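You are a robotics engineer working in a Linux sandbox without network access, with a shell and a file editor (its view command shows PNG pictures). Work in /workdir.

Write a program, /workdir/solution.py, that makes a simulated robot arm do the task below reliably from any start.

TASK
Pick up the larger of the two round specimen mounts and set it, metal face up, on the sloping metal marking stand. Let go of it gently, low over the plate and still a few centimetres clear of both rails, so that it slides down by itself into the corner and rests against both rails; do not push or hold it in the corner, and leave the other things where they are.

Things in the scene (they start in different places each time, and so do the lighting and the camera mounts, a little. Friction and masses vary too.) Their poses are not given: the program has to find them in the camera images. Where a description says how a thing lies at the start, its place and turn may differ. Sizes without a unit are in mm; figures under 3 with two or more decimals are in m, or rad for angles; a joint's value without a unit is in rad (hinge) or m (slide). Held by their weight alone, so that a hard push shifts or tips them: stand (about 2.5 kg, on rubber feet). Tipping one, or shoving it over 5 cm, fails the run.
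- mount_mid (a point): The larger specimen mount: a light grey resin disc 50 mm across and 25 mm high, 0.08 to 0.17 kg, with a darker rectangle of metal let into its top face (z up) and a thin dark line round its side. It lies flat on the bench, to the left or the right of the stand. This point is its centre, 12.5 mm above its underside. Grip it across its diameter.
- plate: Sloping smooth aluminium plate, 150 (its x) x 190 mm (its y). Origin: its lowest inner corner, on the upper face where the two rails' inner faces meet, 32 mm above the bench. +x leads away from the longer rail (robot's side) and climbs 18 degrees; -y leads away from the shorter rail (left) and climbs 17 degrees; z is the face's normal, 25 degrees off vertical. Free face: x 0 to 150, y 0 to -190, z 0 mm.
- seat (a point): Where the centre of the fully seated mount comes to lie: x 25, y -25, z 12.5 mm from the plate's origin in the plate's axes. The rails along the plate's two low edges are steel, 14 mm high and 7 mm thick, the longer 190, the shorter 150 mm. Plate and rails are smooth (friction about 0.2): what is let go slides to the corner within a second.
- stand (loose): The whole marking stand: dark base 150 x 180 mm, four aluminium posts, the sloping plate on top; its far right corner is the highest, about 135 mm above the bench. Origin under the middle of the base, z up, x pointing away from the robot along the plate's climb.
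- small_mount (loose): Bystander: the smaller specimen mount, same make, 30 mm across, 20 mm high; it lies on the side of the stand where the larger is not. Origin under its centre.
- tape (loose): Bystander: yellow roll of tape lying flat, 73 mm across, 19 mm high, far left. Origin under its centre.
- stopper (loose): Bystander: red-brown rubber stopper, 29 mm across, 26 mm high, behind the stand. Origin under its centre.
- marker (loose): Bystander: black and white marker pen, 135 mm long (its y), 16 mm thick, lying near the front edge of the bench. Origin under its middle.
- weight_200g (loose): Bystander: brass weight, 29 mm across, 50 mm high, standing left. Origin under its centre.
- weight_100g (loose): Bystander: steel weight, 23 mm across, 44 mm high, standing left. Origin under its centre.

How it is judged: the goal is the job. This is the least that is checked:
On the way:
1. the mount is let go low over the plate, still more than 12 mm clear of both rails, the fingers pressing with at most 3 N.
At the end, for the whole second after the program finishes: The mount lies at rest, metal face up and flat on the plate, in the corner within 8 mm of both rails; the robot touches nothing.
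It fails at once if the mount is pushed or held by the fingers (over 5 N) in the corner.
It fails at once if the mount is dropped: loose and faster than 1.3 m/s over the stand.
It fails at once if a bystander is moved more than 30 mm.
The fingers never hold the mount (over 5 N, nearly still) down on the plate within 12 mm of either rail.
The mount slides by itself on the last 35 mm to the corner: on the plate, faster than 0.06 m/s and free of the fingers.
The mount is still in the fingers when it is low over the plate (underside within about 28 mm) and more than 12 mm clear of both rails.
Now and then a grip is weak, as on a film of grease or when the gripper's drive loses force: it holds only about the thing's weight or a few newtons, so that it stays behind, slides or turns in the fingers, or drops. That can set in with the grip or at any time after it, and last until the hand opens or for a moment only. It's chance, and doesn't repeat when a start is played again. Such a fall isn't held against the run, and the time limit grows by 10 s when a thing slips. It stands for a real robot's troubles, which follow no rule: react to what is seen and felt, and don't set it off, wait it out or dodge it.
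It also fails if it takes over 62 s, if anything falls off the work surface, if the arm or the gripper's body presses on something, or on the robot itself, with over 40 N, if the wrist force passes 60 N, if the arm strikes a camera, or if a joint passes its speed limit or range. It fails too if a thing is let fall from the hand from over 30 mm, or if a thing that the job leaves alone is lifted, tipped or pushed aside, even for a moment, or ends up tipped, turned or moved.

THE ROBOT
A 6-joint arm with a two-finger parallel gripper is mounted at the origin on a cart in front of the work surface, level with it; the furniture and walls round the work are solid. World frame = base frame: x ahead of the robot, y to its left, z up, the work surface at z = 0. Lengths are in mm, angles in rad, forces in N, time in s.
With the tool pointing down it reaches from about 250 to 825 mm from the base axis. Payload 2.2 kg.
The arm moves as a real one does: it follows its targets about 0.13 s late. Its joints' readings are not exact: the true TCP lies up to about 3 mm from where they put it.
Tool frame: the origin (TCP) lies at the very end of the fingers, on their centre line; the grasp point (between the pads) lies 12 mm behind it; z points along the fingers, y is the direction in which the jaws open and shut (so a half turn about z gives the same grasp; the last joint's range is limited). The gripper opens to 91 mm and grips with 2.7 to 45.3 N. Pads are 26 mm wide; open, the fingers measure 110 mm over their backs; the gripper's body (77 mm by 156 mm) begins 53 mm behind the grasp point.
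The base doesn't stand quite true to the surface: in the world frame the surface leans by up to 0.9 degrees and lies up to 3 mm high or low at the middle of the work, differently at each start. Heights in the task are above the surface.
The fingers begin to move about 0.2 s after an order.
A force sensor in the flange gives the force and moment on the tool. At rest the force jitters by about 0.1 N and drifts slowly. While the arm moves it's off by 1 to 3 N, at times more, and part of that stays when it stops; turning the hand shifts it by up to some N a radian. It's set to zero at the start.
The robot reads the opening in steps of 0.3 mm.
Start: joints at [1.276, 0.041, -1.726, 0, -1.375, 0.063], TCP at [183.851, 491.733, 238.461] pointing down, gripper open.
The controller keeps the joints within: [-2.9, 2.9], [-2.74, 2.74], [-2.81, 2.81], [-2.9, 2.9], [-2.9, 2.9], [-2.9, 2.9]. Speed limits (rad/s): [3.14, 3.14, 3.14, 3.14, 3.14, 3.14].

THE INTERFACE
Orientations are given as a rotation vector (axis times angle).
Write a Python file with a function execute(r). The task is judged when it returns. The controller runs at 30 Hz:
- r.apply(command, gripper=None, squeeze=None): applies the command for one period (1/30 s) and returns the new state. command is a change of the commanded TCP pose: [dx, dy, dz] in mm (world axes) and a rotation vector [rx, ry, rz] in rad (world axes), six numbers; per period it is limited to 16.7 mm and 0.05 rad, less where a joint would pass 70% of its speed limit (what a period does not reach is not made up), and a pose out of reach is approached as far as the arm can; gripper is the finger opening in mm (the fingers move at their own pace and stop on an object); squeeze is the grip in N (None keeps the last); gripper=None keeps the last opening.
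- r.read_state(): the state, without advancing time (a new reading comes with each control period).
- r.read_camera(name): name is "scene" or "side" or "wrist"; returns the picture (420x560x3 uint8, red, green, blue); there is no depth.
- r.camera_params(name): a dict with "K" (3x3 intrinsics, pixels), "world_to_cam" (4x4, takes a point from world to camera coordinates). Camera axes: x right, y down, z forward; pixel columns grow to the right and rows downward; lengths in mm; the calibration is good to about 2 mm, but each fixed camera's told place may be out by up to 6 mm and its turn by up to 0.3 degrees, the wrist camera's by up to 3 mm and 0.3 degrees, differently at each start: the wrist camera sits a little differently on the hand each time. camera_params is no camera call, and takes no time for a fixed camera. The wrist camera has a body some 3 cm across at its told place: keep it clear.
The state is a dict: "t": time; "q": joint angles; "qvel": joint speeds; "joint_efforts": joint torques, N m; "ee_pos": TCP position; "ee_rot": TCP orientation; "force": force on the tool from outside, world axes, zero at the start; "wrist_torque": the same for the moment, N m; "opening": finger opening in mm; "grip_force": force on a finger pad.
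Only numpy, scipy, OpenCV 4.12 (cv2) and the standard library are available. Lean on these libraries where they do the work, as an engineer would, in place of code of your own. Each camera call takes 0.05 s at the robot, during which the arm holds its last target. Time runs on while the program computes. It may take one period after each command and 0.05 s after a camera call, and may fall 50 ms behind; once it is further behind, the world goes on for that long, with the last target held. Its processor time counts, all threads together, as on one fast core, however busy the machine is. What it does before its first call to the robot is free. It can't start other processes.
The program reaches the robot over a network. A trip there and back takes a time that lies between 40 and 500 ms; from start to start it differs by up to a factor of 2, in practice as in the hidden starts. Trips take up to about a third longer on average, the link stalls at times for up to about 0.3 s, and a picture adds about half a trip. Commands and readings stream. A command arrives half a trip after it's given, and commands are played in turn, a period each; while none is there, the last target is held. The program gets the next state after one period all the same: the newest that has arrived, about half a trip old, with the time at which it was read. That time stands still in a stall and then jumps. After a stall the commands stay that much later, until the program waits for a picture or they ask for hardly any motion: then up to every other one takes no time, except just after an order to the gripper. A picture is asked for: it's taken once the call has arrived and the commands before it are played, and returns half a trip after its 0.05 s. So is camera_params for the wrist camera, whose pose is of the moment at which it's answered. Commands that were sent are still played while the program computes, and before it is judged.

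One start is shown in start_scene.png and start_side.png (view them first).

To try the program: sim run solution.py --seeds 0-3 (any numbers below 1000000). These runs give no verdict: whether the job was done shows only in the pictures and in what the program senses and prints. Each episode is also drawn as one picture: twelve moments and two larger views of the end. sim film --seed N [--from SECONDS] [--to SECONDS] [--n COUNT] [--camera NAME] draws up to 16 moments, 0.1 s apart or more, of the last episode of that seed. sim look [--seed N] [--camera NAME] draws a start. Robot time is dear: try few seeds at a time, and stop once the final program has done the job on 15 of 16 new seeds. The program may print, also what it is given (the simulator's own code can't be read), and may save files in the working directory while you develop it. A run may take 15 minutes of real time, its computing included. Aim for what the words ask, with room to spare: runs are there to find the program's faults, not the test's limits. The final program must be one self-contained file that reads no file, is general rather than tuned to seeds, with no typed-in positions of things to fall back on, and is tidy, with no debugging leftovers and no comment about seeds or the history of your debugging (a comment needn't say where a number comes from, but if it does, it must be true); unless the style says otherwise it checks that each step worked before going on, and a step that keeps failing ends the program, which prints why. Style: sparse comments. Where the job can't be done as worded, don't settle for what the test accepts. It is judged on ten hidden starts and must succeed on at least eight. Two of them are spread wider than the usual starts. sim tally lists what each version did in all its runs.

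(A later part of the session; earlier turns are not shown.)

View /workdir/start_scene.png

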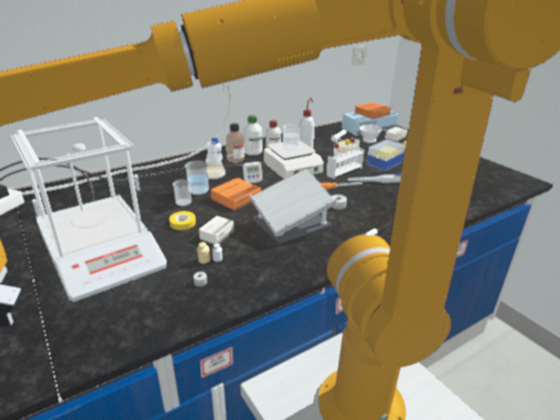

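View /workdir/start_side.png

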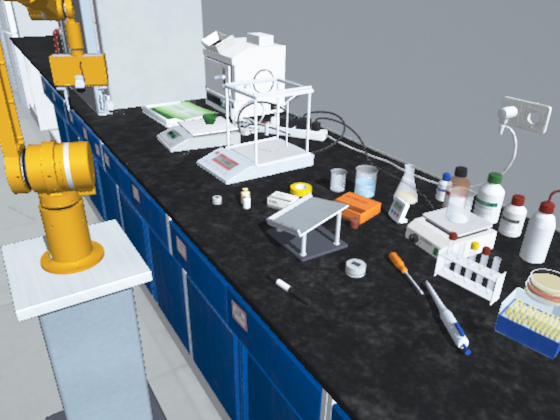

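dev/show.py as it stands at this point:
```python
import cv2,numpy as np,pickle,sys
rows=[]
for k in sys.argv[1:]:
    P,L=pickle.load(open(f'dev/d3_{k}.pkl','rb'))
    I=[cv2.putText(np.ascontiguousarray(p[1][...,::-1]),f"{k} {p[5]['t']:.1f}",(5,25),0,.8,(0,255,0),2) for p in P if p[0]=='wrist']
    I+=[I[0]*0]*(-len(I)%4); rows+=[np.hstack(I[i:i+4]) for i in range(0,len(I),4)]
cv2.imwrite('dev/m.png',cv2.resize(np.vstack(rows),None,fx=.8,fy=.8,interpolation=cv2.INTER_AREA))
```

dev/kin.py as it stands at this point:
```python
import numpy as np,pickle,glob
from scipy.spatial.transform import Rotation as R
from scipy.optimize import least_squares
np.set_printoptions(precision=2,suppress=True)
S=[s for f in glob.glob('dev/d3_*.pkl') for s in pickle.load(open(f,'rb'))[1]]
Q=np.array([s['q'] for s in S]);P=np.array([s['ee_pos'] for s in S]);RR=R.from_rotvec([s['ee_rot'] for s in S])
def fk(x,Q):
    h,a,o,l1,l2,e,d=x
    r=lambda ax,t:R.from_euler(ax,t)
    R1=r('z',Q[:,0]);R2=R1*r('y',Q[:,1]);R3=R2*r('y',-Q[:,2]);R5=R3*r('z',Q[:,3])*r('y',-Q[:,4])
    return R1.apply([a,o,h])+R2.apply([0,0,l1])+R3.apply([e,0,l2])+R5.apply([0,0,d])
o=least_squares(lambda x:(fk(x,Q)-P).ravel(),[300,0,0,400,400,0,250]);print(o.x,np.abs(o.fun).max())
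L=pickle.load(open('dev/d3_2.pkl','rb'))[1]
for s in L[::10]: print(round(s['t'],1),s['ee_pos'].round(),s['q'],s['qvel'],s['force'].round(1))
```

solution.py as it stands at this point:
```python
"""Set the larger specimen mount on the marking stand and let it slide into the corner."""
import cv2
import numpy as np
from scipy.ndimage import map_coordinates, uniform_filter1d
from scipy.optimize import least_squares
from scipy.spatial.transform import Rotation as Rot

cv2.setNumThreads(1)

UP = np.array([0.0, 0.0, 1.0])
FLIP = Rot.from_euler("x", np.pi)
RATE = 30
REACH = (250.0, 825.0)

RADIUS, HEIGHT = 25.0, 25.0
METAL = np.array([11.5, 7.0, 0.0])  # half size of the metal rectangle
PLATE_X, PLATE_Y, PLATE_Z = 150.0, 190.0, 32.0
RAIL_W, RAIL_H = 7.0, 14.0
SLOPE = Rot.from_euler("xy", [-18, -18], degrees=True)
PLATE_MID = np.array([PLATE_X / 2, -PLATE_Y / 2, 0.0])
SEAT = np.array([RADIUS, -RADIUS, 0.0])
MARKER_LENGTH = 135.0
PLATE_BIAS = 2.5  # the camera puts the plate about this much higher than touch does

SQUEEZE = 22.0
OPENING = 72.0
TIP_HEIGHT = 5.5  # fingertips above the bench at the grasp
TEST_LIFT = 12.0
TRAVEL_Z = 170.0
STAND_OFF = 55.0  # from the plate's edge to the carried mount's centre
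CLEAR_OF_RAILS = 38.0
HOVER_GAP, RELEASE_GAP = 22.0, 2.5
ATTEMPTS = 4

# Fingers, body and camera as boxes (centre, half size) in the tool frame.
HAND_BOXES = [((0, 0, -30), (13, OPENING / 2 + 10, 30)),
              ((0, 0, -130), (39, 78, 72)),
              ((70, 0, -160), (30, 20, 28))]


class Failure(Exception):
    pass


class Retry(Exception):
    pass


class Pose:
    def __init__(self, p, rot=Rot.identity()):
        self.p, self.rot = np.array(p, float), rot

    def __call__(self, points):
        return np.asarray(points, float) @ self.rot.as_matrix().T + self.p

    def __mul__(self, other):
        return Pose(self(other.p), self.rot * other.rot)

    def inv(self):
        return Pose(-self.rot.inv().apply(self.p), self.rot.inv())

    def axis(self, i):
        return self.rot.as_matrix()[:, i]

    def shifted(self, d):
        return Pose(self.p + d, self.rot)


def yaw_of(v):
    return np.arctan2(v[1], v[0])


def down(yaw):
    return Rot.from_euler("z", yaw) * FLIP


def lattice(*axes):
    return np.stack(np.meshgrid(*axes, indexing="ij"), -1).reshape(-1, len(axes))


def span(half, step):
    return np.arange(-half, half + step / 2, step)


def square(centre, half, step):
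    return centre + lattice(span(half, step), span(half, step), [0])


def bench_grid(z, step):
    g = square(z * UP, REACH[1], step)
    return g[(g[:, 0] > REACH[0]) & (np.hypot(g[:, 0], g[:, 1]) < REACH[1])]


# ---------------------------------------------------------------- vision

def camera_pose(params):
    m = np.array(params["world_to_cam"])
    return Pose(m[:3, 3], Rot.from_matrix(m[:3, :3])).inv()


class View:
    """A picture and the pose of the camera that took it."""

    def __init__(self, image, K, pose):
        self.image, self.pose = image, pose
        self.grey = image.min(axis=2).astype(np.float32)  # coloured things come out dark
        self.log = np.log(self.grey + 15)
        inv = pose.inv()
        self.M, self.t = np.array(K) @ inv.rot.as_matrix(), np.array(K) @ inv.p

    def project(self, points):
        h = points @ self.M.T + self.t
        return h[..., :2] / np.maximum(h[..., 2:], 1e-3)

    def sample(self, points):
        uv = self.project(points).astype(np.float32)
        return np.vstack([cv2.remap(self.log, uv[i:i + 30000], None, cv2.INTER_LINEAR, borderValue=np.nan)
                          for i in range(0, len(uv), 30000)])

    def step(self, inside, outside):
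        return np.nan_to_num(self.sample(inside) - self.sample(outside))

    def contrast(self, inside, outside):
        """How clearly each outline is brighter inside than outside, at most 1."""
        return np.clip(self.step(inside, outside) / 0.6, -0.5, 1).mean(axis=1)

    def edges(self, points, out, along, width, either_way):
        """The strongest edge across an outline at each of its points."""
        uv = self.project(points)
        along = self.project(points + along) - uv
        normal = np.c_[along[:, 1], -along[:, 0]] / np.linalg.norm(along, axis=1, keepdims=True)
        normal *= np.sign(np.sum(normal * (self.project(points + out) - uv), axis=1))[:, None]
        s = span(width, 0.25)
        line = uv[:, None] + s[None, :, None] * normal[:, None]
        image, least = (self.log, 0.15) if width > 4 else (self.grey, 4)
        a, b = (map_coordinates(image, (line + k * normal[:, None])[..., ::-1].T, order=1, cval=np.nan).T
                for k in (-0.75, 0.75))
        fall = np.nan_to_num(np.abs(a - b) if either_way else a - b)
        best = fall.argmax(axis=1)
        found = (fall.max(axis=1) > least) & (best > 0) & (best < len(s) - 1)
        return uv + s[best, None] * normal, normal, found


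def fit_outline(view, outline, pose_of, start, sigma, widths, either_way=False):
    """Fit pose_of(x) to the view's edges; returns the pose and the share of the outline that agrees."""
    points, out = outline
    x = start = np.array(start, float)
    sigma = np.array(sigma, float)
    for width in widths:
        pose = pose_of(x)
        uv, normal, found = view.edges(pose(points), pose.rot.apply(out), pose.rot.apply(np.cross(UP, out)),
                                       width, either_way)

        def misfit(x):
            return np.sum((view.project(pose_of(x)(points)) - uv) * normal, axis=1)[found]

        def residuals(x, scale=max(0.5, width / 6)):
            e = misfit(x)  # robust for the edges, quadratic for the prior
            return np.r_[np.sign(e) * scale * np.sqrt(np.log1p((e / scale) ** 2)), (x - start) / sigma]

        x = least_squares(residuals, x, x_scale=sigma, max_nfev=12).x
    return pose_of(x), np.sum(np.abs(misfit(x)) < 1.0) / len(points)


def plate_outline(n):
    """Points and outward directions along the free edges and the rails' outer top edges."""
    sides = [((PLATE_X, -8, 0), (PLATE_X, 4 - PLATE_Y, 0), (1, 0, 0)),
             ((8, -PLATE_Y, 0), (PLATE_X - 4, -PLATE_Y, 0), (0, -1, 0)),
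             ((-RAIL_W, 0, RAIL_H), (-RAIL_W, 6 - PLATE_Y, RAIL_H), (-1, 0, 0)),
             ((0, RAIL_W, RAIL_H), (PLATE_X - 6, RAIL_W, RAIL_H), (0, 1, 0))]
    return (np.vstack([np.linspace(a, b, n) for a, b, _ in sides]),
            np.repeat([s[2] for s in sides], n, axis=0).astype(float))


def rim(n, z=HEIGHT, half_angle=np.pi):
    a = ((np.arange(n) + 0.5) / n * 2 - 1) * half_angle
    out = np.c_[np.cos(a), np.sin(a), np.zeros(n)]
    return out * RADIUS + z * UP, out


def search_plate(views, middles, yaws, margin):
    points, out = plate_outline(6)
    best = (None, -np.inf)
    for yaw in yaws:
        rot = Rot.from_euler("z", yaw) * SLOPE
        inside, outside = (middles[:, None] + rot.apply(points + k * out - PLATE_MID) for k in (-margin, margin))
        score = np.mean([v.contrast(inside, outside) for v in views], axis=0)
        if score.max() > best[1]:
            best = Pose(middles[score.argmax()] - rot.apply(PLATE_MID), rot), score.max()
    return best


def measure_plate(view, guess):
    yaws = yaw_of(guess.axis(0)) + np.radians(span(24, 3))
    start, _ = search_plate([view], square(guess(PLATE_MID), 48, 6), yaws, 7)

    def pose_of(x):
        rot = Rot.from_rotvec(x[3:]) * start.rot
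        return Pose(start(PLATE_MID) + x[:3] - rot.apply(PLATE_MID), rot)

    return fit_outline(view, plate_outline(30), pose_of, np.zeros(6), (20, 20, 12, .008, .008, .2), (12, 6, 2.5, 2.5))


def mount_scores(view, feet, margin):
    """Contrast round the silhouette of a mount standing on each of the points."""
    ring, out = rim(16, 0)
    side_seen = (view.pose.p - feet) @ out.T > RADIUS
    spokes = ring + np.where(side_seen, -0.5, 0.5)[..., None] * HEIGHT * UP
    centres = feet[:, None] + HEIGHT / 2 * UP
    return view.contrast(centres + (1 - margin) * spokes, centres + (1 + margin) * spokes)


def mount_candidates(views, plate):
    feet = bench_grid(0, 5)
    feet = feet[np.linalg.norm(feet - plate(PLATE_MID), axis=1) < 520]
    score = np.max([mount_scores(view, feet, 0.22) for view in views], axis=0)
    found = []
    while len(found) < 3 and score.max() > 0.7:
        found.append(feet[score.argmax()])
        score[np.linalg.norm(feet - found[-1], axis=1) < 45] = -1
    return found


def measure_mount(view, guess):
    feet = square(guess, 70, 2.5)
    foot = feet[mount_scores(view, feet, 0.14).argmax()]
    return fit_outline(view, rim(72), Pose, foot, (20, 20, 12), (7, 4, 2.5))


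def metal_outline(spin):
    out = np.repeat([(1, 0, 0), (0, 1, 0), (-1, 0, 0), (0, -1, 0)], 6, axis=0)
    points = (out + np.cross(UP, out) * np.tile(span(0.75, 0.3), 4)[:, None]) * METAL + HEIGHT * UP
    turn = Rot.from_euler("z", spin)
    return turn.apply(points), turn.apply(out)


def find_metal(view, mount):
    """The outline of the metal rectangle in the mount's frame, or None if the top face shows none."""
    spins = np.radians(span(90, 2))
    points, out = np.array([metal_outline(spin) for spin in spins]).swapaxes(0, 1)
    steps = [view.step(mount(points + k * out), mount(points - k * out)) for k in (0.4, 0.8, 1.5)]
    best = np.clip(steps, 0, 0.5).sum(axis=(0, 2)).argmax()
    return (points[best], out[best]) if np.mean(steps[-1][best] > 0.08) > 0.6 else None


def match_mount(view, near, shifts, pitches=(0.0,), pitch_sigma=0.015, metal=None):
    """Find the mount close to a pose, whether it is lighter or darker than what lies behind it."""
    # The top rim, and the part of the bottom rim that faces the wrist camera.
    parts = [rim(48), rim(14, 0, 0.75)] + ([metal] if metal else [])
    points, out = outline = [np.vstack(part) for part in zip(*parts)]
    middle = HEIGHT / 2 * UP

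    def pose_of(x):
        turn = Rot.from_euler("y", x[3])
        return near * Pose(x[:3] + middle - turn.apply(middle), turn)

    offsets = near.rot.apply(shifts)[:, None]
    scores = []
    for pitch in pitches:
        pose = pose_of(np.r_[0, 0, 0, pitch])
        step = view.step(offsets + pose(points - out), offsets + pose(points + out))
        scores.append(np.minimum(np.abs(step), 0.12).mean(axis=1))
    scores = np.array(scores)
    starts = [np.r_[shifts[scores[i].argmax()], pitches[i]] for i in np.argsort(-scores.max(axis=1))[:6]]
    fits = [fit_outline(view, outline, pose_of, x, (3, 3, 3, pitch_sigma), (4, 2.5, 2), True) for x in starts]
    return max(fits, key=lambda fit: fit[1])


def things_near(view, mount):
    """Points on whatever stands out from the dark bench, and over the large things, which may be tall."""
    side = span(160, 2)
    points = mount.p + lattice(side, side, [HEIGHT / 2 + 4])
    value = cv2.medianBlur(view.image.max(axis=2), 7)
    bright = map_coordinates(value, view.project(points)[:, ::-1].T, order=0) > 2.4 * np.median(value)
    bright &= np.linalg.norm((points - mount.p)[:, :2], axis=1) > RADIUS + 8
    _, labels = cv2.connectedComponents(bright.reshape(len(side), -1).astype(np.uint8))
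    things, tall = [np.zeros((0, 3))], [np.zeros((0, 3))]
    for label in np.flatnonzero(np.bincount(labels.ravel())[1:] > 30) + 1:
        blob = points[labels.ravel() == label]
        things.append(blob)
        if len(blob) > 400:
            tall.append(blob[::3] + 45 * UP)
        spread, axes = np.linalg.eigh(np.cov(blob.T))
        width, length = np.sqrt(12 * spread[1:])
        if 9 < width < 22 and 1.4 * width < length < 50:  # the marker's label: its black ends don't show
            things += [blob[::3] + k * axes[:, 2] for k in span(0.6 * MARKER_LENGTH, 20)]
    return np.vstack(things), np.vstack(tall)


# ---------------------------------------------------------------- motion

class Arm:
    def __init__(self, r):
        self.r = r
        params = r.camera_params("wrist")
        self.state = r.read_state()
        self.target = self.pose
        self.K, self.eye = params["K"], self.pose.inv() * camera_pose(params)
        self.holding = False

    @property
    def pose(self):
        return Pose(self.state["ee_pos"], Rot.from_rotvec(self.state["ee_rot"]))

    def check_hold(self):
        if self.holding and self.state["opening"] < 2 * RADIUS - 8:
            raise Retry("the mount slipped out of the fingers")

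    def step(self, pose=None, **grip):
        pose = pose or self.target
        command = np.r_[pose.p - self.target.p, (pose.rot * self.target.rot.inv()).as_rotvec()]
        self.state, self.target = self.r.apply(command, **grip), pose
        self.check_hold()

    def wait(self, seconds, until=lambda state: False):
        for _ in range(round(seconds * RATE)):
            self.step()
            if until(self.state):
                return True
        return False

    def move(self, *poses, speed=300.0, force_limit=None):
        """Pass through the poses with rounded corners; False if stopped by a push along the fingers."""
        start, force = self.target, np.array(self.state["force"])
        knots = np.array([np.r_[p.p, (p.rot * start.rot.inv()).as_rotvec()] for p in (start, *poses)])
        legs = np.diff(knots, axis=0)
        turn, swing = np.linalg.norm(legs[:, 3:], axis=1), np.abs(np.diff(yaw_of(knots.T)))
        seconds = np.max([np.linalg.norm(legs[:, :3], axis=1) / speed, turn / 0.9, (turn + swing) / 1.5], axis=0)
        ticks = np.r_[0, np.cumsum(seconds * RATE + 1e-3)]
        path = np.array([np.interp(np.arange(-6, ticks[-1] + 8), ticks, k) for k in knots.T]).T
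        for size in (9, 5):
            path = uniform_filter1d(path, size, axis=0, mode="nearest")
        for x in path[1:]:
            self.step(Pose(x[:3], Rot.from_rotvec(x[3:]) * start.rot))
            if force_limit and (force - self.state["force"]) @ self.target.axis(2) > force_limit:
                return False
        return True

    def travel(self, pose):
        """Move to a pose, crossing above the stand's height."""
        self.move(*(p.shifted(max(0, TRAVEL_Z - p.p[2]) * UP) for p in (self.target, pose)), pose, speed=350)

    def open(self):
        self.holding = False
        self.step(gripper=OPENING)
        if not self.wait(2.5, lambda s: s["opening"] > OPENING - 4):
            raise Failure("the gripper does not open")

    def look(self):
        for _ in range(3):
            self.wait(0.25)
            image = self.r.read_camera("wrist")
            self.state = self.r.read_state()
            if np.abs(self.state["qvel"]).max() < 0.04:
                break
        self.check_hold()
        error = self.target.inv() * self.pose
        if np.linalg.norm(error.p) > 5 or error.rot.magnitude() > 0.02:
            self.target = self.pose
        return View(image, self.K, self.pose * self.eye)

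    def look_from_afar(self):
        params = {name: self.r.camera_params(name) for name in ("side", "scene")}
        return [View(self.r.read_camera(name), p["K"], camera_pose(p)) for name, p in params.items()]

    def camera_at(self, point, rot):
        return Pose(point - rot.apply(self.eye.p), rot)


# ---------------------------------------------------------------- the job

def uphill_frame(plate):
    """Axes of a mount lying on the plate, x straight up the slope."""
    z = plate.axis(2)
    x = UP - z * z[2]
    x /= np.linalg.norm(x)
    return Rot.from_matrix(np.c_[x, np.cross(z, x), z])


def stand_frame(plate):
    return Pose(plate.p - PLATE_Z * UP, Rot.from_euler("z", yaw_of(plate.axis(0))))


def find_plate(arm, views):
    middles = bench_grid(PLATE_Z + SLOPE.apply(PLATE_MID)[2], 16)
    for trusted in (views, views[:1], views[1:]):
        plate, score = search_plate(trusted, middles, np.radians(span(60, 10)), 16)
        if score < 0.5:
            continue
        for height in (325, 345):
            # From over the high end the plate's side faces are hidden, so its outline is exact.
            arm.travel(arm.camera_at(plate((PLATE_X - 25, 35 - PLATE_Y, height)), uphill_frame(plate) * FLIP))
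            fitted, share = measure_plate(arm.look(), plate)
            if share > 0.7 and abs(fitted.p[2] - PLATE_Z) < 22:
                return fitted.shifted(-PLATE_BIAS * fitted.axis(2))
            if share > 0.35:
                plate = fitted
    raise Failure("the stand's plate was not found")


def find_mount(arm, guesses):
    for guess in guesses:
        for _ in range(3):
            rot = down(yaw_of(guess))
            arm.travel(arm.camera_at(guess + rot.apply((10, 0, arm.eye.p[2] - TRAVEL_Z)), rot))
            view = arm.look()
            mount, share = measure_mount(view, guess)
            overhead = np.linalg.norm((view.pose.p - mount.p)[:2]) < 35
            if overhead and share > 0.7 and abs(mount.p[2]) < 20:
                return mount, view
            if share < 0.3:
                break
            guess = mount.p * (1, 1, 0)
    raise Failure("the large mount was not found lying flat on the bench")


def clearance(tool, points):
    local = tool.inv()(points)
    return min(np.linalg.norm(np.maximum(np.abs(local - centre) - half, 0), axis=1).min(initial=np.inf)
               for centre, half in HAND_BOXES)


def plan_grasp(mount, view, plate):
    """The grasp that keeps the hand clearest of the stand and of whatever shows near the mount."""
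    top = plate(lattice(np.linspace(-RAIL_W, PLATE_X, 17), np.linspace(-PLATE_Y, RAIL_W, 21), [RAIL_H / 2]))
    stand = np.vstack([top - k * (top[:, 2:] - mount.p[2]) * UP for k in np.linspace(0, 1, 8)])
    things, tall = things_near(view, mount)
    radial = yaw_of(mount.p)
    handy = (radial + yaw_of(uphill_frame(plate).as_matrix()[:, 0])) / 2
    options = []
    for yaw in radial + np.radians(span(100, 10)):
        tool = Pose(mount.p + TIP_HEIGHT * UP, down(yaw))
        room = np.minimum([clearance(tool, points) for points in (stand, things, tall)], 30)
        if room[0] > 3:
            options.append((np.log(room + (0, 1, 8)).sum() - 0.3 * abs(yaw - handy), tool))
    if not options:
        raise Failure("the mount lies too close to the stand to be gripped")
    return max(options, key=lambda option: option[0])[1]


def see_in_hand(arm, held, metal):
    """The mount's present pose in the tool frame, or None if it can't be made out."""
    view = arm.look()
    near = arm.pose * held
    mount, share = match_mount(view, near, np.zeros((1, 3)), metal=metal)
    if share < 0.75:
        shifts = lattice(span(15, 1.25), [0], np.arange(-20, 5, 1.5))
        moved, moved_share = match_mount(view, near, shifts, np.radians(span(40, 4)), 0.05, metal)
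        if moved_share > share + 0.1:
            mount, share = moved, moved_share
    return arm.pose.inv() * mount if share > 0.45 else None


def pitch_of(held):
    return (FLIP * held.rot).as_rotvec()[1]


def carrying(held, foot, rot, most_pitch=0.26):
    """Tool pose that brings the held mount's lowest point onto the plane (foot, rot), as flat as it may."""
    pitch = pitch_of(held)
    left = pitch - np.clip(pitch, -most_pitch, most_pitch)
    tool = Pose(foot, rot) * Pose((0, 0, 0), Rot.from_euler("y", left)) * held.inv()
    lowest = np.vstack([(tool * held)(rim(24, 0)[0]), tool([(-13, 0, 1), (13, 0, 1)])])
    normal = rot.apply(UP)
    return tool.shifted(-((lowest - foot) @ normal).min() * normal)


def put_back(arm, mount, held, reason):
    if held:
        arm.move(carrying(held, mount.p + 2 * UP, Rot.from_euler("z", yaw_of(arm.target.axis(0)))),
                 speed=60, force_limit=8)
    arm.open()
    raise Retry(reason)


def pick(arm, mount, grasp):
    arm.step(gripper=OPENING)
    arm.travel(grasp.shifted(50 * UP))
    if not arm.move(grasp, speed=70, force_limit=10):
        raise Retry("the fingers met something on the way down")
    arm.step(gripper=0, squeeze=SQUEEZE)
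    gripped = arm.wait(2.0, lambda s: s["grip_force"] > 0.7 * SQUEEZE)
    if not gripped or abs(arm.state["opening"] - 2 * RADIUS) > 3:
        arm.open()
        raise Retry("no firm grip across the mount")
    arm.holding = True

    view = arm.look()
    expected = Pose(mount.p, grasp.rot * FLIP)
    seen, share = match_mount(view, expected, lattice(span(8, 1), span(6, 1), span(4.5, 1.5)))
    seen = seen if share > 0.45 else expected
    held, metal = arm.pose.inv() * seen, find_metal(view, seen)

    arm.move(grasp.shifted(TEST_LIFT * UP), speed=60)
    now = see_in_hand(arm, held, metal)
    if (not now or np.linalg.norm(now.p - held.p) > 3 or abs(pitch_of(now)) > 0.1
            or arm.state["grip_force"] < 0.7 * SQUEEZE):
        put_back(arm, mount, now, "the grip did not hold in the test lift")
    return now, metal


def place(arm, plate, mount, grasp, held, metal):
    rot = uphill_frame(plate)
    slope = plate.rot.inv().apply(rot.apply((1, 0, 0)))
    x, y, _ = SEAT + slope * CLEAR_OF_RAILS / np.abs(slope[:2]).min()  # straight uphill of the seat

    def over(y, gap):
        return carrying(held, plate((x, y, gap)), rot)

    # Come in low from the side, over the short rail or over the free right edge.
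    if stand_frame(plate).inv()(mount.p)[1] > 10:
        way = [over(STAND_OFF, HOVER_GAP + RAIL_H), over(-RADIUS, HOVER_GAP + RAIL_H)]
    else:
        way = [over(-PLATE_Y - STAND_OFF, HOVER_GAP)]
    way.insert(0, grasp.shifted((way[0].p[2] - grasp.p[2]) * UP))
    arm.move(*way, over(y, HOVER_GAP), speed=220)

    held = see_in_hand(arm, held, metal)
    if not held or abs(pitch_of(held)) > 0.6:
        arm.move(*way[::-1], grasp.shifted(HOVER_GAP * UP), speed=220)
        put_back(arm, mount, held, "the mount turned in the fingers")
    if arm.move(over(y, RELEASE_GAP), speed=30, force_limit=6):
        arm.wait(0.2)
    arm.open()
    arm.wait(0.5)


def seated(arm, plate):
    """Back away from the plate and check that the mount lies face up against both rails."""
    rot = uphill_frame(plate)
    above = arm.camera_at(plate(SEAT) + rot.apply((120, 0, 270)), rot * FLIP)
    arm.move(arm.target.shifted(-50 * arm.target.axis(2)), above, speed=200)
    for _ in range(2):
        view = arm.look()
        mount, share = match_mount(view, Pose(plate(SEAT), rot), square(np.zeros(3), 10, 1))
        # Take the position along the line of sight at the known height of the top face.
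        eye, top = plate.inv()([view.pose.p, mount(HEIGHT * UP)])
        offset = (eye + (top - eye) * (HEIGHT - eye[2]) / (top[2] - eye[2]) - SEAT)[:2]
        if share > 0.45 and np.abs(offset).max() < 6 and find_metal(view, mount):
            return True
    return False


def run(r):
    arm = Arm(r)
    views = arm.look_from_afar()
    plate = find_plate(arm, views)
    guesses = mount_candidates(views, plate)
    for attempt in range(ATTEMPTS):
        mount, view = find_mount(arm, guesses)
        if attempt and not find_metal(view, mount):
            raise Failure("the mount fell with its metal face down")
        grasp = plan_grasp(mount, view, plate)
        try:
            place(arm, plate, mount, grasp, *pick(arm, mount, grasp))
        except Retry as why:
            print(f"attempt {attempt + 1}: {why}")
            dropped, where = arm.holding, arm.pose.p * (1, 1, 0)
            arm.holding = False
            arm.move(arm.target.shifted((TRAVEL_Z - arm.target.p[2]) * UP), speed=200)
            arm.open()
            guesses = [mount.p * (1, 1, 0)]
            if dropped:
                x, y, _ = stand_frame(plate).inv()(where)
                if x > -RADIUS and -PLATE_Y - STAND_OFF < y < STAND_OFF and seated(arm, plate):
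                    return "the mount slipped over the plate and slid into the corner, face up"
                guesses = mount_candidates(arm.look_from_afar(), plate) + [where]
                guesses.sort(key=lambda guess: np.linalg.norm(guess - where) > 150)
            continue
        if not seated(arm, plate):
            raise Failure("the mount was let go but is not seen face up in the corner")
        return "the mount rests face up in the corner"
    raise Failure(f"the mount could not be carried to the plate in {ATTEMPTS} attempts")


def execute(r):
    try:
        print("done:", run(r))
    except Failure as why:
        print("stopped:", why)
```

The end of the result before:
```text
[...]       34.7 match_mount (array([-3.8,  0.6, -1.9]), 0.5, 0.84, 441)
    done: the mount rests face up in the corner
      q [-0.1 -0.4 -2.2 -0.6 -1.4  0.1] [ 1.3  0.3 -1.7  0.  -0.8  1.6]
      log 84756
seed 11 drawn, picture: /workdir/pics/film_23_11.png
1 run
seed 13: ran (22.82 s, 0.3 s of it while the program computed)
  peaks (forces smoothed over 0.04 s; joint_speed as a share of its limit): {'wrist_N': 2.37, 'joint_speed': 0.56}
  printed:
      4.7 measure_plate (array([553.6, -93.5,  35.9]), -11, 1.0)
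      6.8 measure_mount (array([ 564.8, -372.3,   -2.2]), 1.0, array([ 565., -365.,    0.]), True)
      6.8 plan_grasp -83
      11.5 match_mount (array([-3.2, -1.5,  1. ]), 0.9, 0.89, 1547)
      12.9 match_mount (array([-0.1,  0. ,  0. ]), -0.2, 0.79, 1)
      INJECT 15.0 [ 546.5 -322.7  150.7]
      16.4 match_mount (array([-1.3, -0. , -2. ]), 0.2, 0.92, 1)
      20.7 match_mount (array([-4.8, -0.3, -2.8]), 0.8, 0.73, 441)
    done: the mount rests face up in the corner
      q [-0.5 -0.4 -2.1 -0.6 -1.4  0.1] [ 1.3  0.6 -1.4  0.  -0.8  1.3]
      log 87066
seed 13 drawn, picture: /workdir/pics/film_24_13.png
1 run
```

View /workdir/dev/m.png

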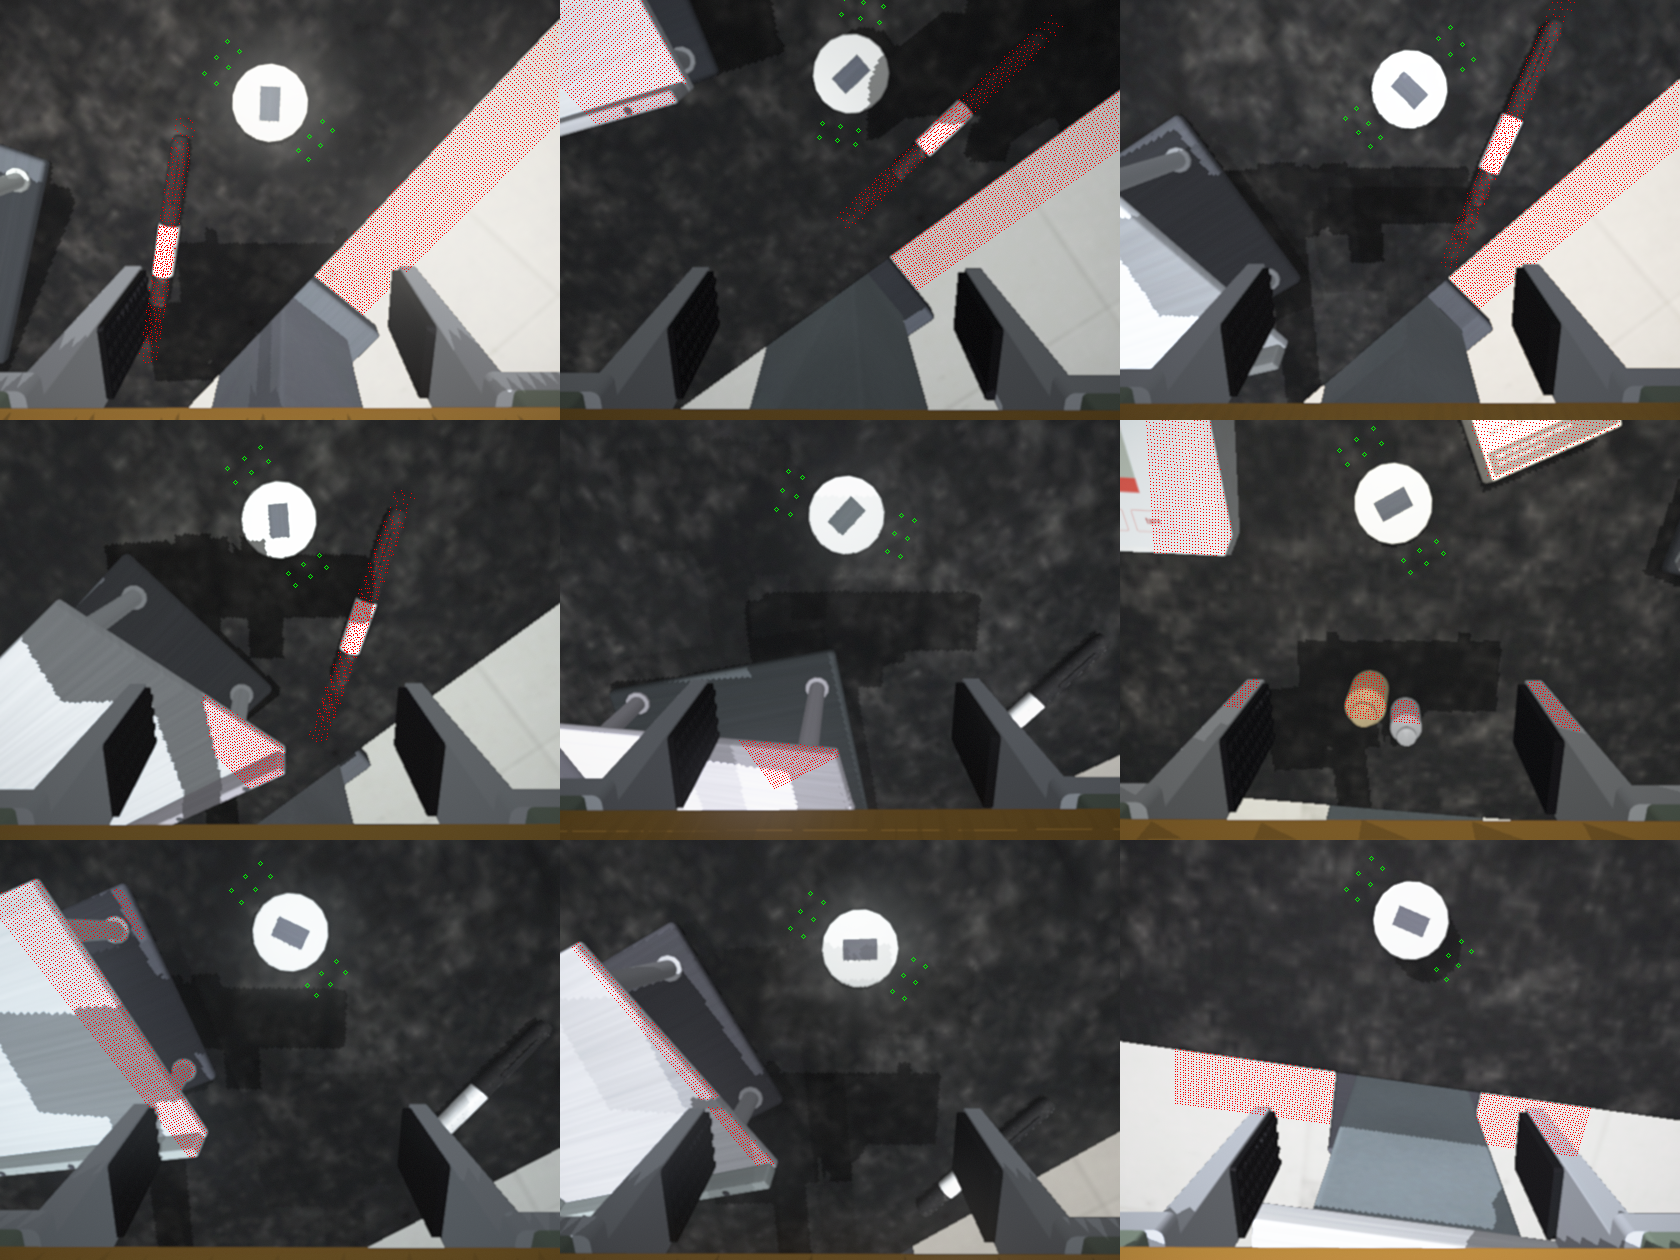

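```bash
cd /workdir; python3 dev/show.py 50870; sim film --seed 12 --from 14.9 --to 16.4 --n 16 --camera side
```

View /workdir/dev/m.png

View /workdir/pics/film_22_12.png

```text
picture: /workdir/pics/part_1_12.png
```

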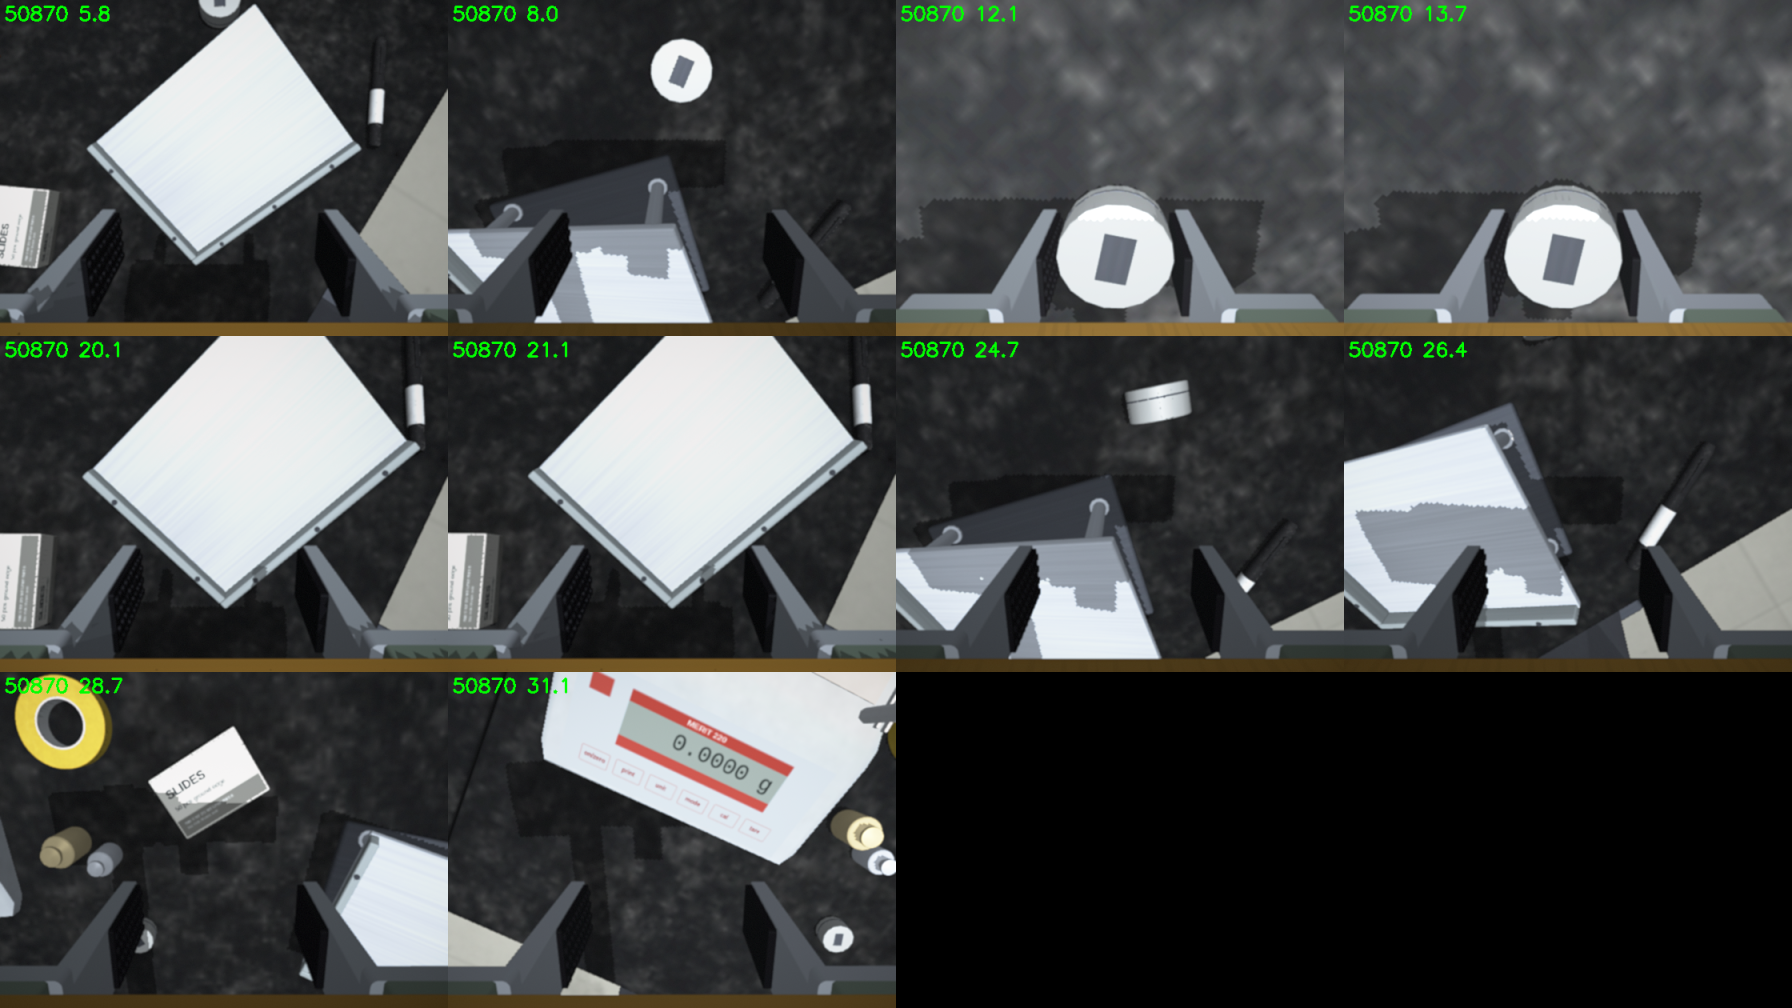

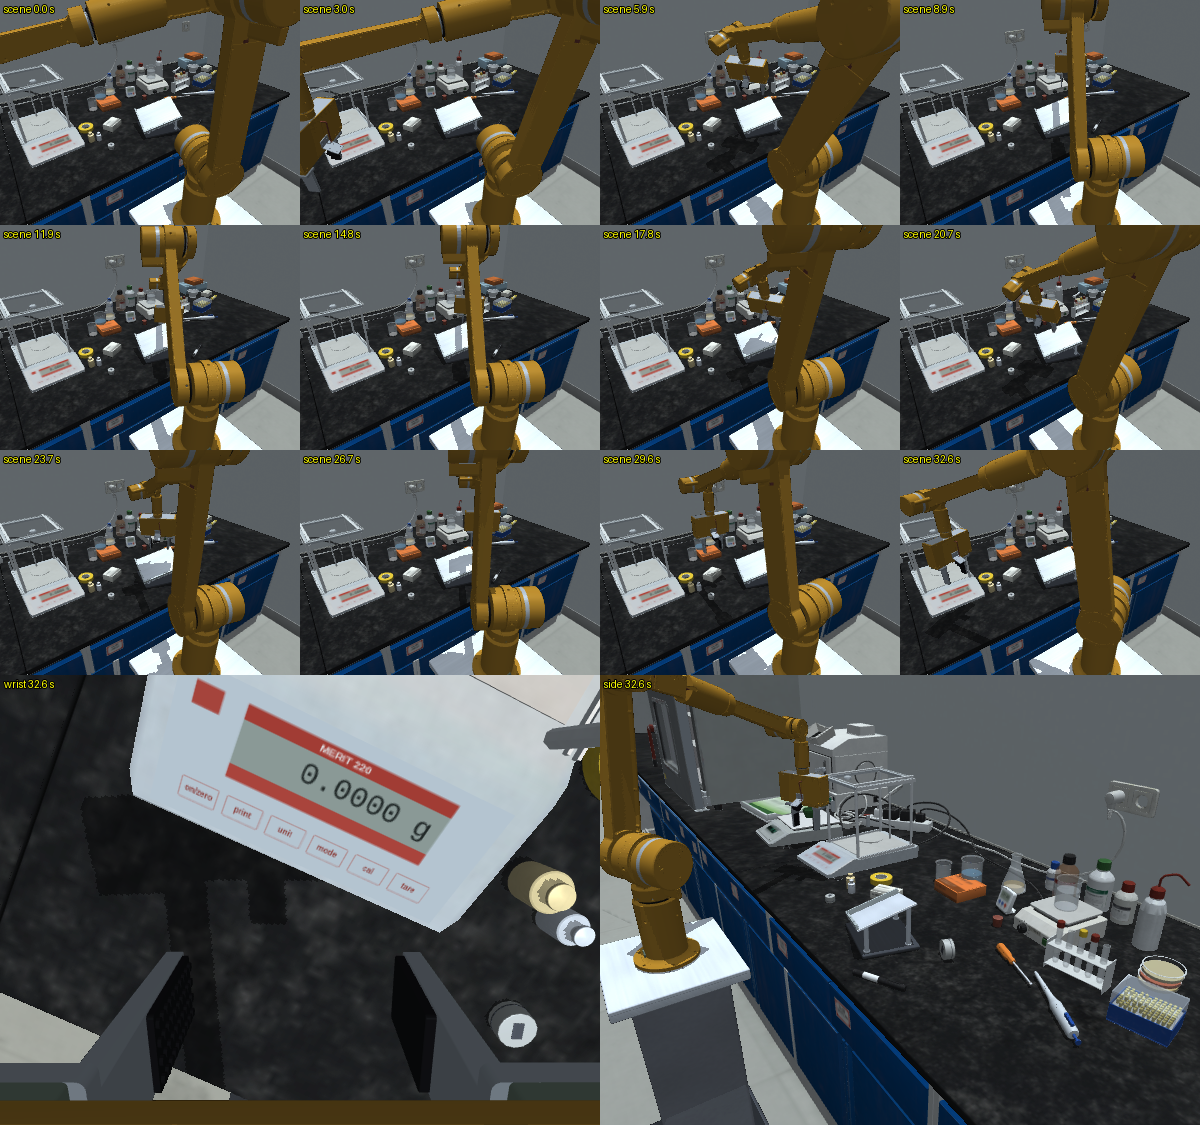

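```bash
cd /workdir; python3 - <<'E'
s=open('solution.py').read()
def rep(a,b):
    global s
    assert s.count(a)==1,a
    s=s.replace(a,b)
rep("def mount_candidates(views, plate):","def mount_candidates(views, centre, radius):")
rep("feet - plate(PLATE_MID), axis=1) < 520]","feet - centre, axis=1) < radius]")
rep("score.max() > 0.7:","score.max() > (0.78 if found else 0.65):")
rep("mount_candidates(views, plate)\n","mount_candidates(views, plate(PLATE_MID), 550)\n")
rep('''mount_candidates(arm.look_from_afar(), plate) + [where]
                guesses.sort(key=lambda guess: np.linalg.norm(guess - where) > 150)
''','''mount_candidates(arm.look_from_afar(), where, 250) + [where]
''')
rep('''    gripped = arm.wait(2.0, lambda s: s["grip_force"] > 0.7 * SQUEEZE)
    if not gripped or abs(''','''    arm.wait(3.0, lambda s: s["grip_force"] > 1 or s["opening"] < RADIUS)
    arm.wait(0.4, lambda s: s["grip_force"] > FIRM)
    if arm.state["grip_force"] < FIRM or abs(''')
rep('arm.state["grip_force"] < 0.7 * SQUEEZE','arm.state["grip_force"] < FIRM')
rep("SQUEEZE = 22.0\n","SQUEEZE, FIRM = 22.0, 15.0\n")
rep("np.abs(offset).max() < 6","np.abs(offset).max() < 5")
rep("force_limit=6","force_limit=8")
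rep("if not self.wait(2.5,","if not self.wait(3.0,")
open('solution.py','w').write(s)
import glob,pickle,numpy as np
for f in glob.glob('dev/d3_*.pkl'):
    L=pickle.load(open(f,'rb'))[1]; g=[s['grip_force'] for s in L if 1<s['grip_force']<20]
    if g: print(f,np.round(g,1))
E
sed -n '/^# -* motion/,$p' solution.py; python3 -m pyflakes solution.py; awk 'length>120' solution.py
```

```text
dev/d3_90243.pkl [1.]
dev/d3_3.pkl [10.1]
dev/d3_4.pkl [9.9]
dev/d3_87066.pkl [1.2 4.2 5.7 9.8]
dev/d3_87242.pkl [10.4 10.4 10.4 10.4 10.4]
dev/d3_51567.pkl [10.5 10.5]
dev/d3_87505.pkl [1.2]
dev/d3_84756.pkl [ 1.  14.6]
# ---------------------------------------------------------------- motion

class Arm:
    def __init__(self, r):
        self.r = r
        params = r.camera_params("wrist")
        self.state = r.read_state()
        self.target = self.pose
        self.K, self.eye = params["K"], self.pose.inv() * camera_pose(params)
        self.holding = False

    @property
    def pose(self):
        return Pose(self.state["ee_pos"], Rot.from_rotvec(self.state["ee_rot"]))

    def check_hold(self):
        if self.holding and self.state["opening"] < 2 * RADIUS - 8:
            raise Retry("the mount slipped out of the fingers")

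    def step(self, pose=None, **grip):
        pose = pose or self.target
        command = np.r_[pose.p - self.target.p, (pose.rot * self.target.rot.inv()).as_rotvec()]
        self.state, self.target = self.r.apply(command, **grip), pose
        self.check_hold()

    def wait(self, seconds, until=lambda state: False):
        for _ in range(round(seconds * RATE)):
            self.step()
            if until(self.state):
                return True
        return False

    def move(self, *poses, speed=300.0, force_limit=None):
        """Pass through the poses with rounded corners; False if stopped by a push along the fingers."""
        start, force = self.target, np.array(self.state["force"])
        knots = np.array([np.r_[p.p, (p.rot * start.rot.inv()).as_rotvec()] for p in (start, *poses)])
        legs = np.diff(knots, axis=0)
        turn, swing = np.linalg.norm(legs[:, 3:], axis=1), np.abs(np.diff(yaw_of(knots.T)))
        seconds = np.max([np.linalg.norm(legs[:, :3], axis=1) / speed, turn / 0.9, (turn + swing) / 1.5], axis=0)
        ticks = np.r_[0, np.cumsum(seconds * RATE + 1e-3)]
        path = np.array([np.interp(np.arange(-6, ticks[-1] + 8), ticks, k) for k in knots.T]).T
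        for size in (9, 5):
            path = uniform_filter1d(path, size, axis=0, mode="nearest")
        for x in path[1:]:
            self.step(Pose(x[:3], Rot.from_rotvec(x[3:]) * start.rot))
            if force_limit and (force - self.state["force"]) @ self.target.axis(2) > force_limit:
                return False
        return True

    def travel(self, pose):
        """Move to a pose, crossing above the stand's height."""
        self.move(*(p.shifted(max(0, TRAVEL_Z - p.p[2]) * UP) for p in (self.target, pose)), pose, speed=350)

    def open(self):
        self.holding = False
        self.step(gripper=OPENING)
        if not self.wait(3.0, lambda s: s["opening"] > OPENING - 4):
            raise Failure("the gripper does not open")

    def look(self):
        for _ in range(3):
            self.wait(0.25)
            image = self.r.read_camera("wrist")
            self.state = self.r.read_state()
            if np.abs(self.state["qvel"]).max() < 0.04:
                break
        self.check_hold()
        error = self.target.inv() * self.pose
        if np.linalg.norm(error.p) > 5 or error.rot.magnitude() > 0.02:
            self.target = self.pose
        return View(image, self.K, self.pose * self.eye)

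    def look_from_afar(self):
        params = {name: self.r.camera_params(name) for name in ("side", "scene")}
        return [View(self.r.read_camera(name), p["K"], camera_pose(p)) for name, p in params.items()]

    def camera_at(self, point, rot):
        return Pose(point - rot.apply(self.eye.p), rot)


# ---------------------------------------------------------------- the job

def uphill_frame(plate):
    """Axes of a mount lying on the plate, x straight up the slope."""
    z = plate.axis(2)
    x = UP - z * z[2]
    x /= np.linalg.norm(x)
    return Rot.from_matrix(np.c_[x, np.cross(z, x), z])


def stand_frame(plate):
    return Pose(plate.p - PLATE_Z * UP, Rot.from_euler("z", yaw_of(plate.axis(0))))


def find_plate(arm, views):
    middles = bench_grid(PLATE_Z + SLOPE.apply(PLATE_MID)[2], 16)
    for trusted in (views, views[:1], views[1:]):
        plate, score = search_plate(trusted, middles, np.radians(span(60, 10)), 16)
        if score < 0.5:
            continue
        for height in (325, 345):
            # From over the high end the plate's side faces are hidden, so its outline is exact.
            arm.travel(arm.camera_at(plate((PLATE_X - 25, 35 - PLATE_Y, height)), uphill_frame(plate) * FLIP))
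            fitted, share = measure_plate(arm.look(), plate)
            if share > 0.7 and abs(fitted.p[2] - PLATE_Z) < 22:
                return fitted.shifted(-PLATE_BIAS * fitted.axis(2))
            if share > 0.35:
                plate = fitted
    raise Failure("the stand's plate was not found")


def find_mount(arm, guesses):
    for guess in guesses:
        for _ in range(3):
            rot = down(yaw_of(guess))
            arm.travel(arm.camera_at(guess + rot.apply((10, 0, arm.eye.p[2] - TRAVEL_Z)), rot))
            view = arm.look()
            mount, share = measure_mount(view, guess)
            overhead = np.linalg.norm((view.pose.p - mount.p)[:2]) < 35
            if overhead and share > 0.7 and abs(mount.p[2]) < 20:
                return mount, view
            if share < 0.3:
                break
            guess = mount.p * (1, 1, 0)
    raise Failure("the large mount was not found lying flat on the bench")


def clearance(tool, points):
    local = tool.inv()(points)
    return min(np.linalg.norm(np.maximum(np.abs(local - centre) - half, 0), axis=1).min(initial=np.inf)
               for centre, half in HAND_BOXES)


def plan_grasp(mount, view, plate):
    """The grasp that keeps the hand clearest of the stand and of whatever shows near the mount."""
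    top = plate(lattice(np.linspace(-RAIL_W, PLATE_X, 17), np.linspace(-PLATE_Y, RAIL_W, 21), [RAIL_H / 2]))
    stand = np.vstack([top - k * (top[:, 2:] - mount.p[2]) * UP for k in np.linspace(0, 1, 8)])
    things, tall = things_near(view, mount)
    radial = yaw_of(mount.p)
    handy = (radial + yaw_of(uphill_frame(plate).as_matrix()[:, 0])) / 2
    options = []
    for yaw in radial + np.radians(span(100, 10)):
        tool = Pose(mount.p + TIP_HEIGHT * UP, down(yaw))
        room = np.minimum([clearance(tool, points) for points in (stand, things, tall)], 30)
        if room[0] > 3:
            options.append((np.log(room + (0, 1, 8)).sum() - 0.3 * abs(yaw - handy), tool))
    if not options:
        raise Failure("the mount lies too close to the stand to be gripped")
    return max(options, key=lambda option: option[0])[1]


def see_in_hand(arm, held, metal):
    """The mount's present pose in the tool frame, or None if it can't be made out."""
    view = arm.look()
    near = arm.pose * held
    mount, share = match_mount(view, near, np.zeros((1, 3)), metal=metal)
    if share < 0.75:
        shifts = lattice(span(15, 1.25), [0], np.arange(-20, 5, 1.5))
        moved, moved_share = match_mount(view, near, shifts, np.radians(span(40, 4)), 0.05, metal)
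        if moved_share > share + 0.1:
            mount, share = moved, moved_share
    return arm.pose.inv() * mount if share > 0.45 else None


def pitch_of(held):
    return (FLIP * held.rot).as_rotvec()[1]


def carrying(held, foot, rot, most_pitch=0.26):
    """Tool pose that brings the held mount's lowest point onto the plane (foot, rot), as flat as it may."""
    pitch = pitch_of(held)
    left = pitch - np.clip(pitch, -most_pitch, most_pitch)
    tool = Pose(foot, rot) * Pose((0, 0, 0), Rot.from_euler("y", left)) * held.inv()
    lowest = np.vstack([(tool * held)(rim(24, 0)[0]), tool([(-13, 0, 1), (13, 0, 1)])])
    normal = rot.apply(UP)
    return tool.shifted(-((lowest - foot) @ normal).min() * normal)


def put_back(arm, mount, held, reason):
    if held:
        arm.move(carrying(held, mount.p + 2 * UP, Rot.from_euler("z", yaw_of(arm.target.axis(0)))),
                 speed=60, force_limit=8)
    arm.open()
    raise Retry(reason)


def pick(arm, mount, grasp):
    arm.step(gripper=OPENING)
    arm.travel(grasp.shifted(50 * UP))
    if not arm.move(grasp, speed=70, force_limit=10):
        raise Retry("the fingers met something on the way down")
    arm.step(gripper=0, squeeze=SQUEEZE)
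    arm.wait(3.0, lambda s: s["grip_force"] > 1 or s["opening"] < RADIUS)
    arm.wait(0.4, lambda s: s["grip_force"] > FIRM)
    if arm.state["grip_force"] < FIRM or abs(arm.state["opening"] - 2 * RADIUS) > 3:
        arm.open()
        raise Retry("no firm grip across the mount")
    arm.holding = True

    view = arm.look()
    expected = Pose(mount.p, grasp.rot * FLIP)
    seen, share = match_mount(view, expected, lattice(span(8, 1), span(6, 1), span(4.5, 1.5)))
    seen = seen if share > 0.45 else expected
    held, metal = arm.pose.inv() * seen, find_metal(view, seen)

    arm.move(grasp.shifted(TEST_LIFT * UP), speed=60)
    now = see_in_hand(arm, held, metal)
    if (not now or np.linalg.norm(now.p - held.p) > 3 or abs(pitch_of(now)) > 0.1
            or arm.state["grip_force"] < FIRM):
        put_back(arm, mount, now, "the grip did not hold in the test lift")
    return now, metal


def place(arm, plate, mount, grasp, held, metal):
    rot = uphill_frame(plate)
    slope = plate.rot.inv().apply(rot.apply((1, 0, 0)))
    x, y, _ = SEAT + slope * CLEAR_OF_RAILS / np.abs(slope[:2]).min()  # straight uphill of the seat

    def over(y, gap):
        return carrying(held, plate((x, y, gap)), rot)

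    # Come in low from the side, over the short rail or over the free right edge.
    if stand_frame(plate).inv()(mount.p)[1] > 10:
        way = [over(STAND_OFF, HOVER_GAP + RAIL_H), over(-RADIUS, HOVER_GAP + RAIL_H)]
    else:
        way = [over(-PLATE_Y - STAND_OFF, HOVER_GAP)]
    way.insert(0, grasp.shifted((way[0].p[2] - grasp.p[2]) * UP))
    arm.move(*way, over(y, HOVER_GAP), speed=220)

    held = see_in_hand(arm, held, metal)
    if not held or abs(pitch_of(held)) > 0.6:
        arm.move(*way[::-1], grasp.shifted(HOVER_GAP * UP), speed=220)
        put_back(arm, mount, held, "the mount turned in the fingers")
    if arm.move(over(y, RELEASE_GAP), speed=30, force_limit=8):
        arm.wait(0.2)
    arm.open()
    arm.wait(0.5)


def seated(arm, plate):
    """Back away from the plate and check that the mount lies face up against both rails."""
    rot = uphill_frame(plate)
    above = arm.camera_at(plate(SEAT) + rot.apply((120, 0, 270)), rot * FLIP)
    arm.move(arm.target.shifted(-50 * arm.target.axis(2)), above, speed=200)
    for _ in range(2):
        view = arm.look()
        mount, share = match_mount(view, Pose(plate(SEAT), rot), square(np.zeros(3), 10, 1))
        # Take the position along the line of sight at the known height of the top face.
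        eye, top = plate.inv()([view.pose.p, mount(HEIGHT * UP)])
        offset = (eye + (top - eye) * (HEIGHT - eye[2]) / (top[2] - eye[2]) - SEAT)[:2]
        if share > 0.45 and np.abs(offset).max() < 5 and find_metal(view, mount):
            return True
    return False


def run(r):
    arm = Arm(r)
    views = arm.look_from_afar()
    plate = find_plate(arm, views)
    guesses = mount_candidates(views, plate(PLATE_MID), 550)
    for attempt in range(ATTEMPTS):
        mount, view = find_mount(arm, guesses)
        if attempt and not find_metal(view, mount):
            raise Failure("the mount fell with its metal face down")
        grasp = plan_grasp(mount, view, plate)
        try:
            place(arm, plate, mount, grasp, *pick(arm, mount, grasp))
        except Retry as why:
            print(f"attempt {attempt + 1}: {why}")
            dropped, where = arm.holding, arm.pose.p * (1, 1, 0)
            arm.holding = False
            arm.move(arm.target.shifted((TRAVEL_Z - arm.target.p[2]) * UP), speed=200)
            arm.open()
            guesses = [mount.p * (1, 1, 0)]
            if dropped:
                x, y, _ = stand_frame(plate).inv()(where)
                if x > -RADIUS and -PLATE_Y - STAND_OFF < y < STAND_OFF and seated(arm, plate):
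                    return "the mount slipped over the plate and slid into the corner, face up"
                guesses = mount_candidates(arm.look_from_afar(), where, 250) + [where]
            continue
        if not seated(arm, plate):
            raise Failure("the mount was let go but is not seen face up in the corner")
        return "the mount rests face up in the corner"
    raise Failure(f"the mount could not be carried to the plate in {ATTEMPTS} attempts")


def execute(r):
    try:
        print("done:", run(r))
    except Failure as why:
        print("stopped:", why)
```

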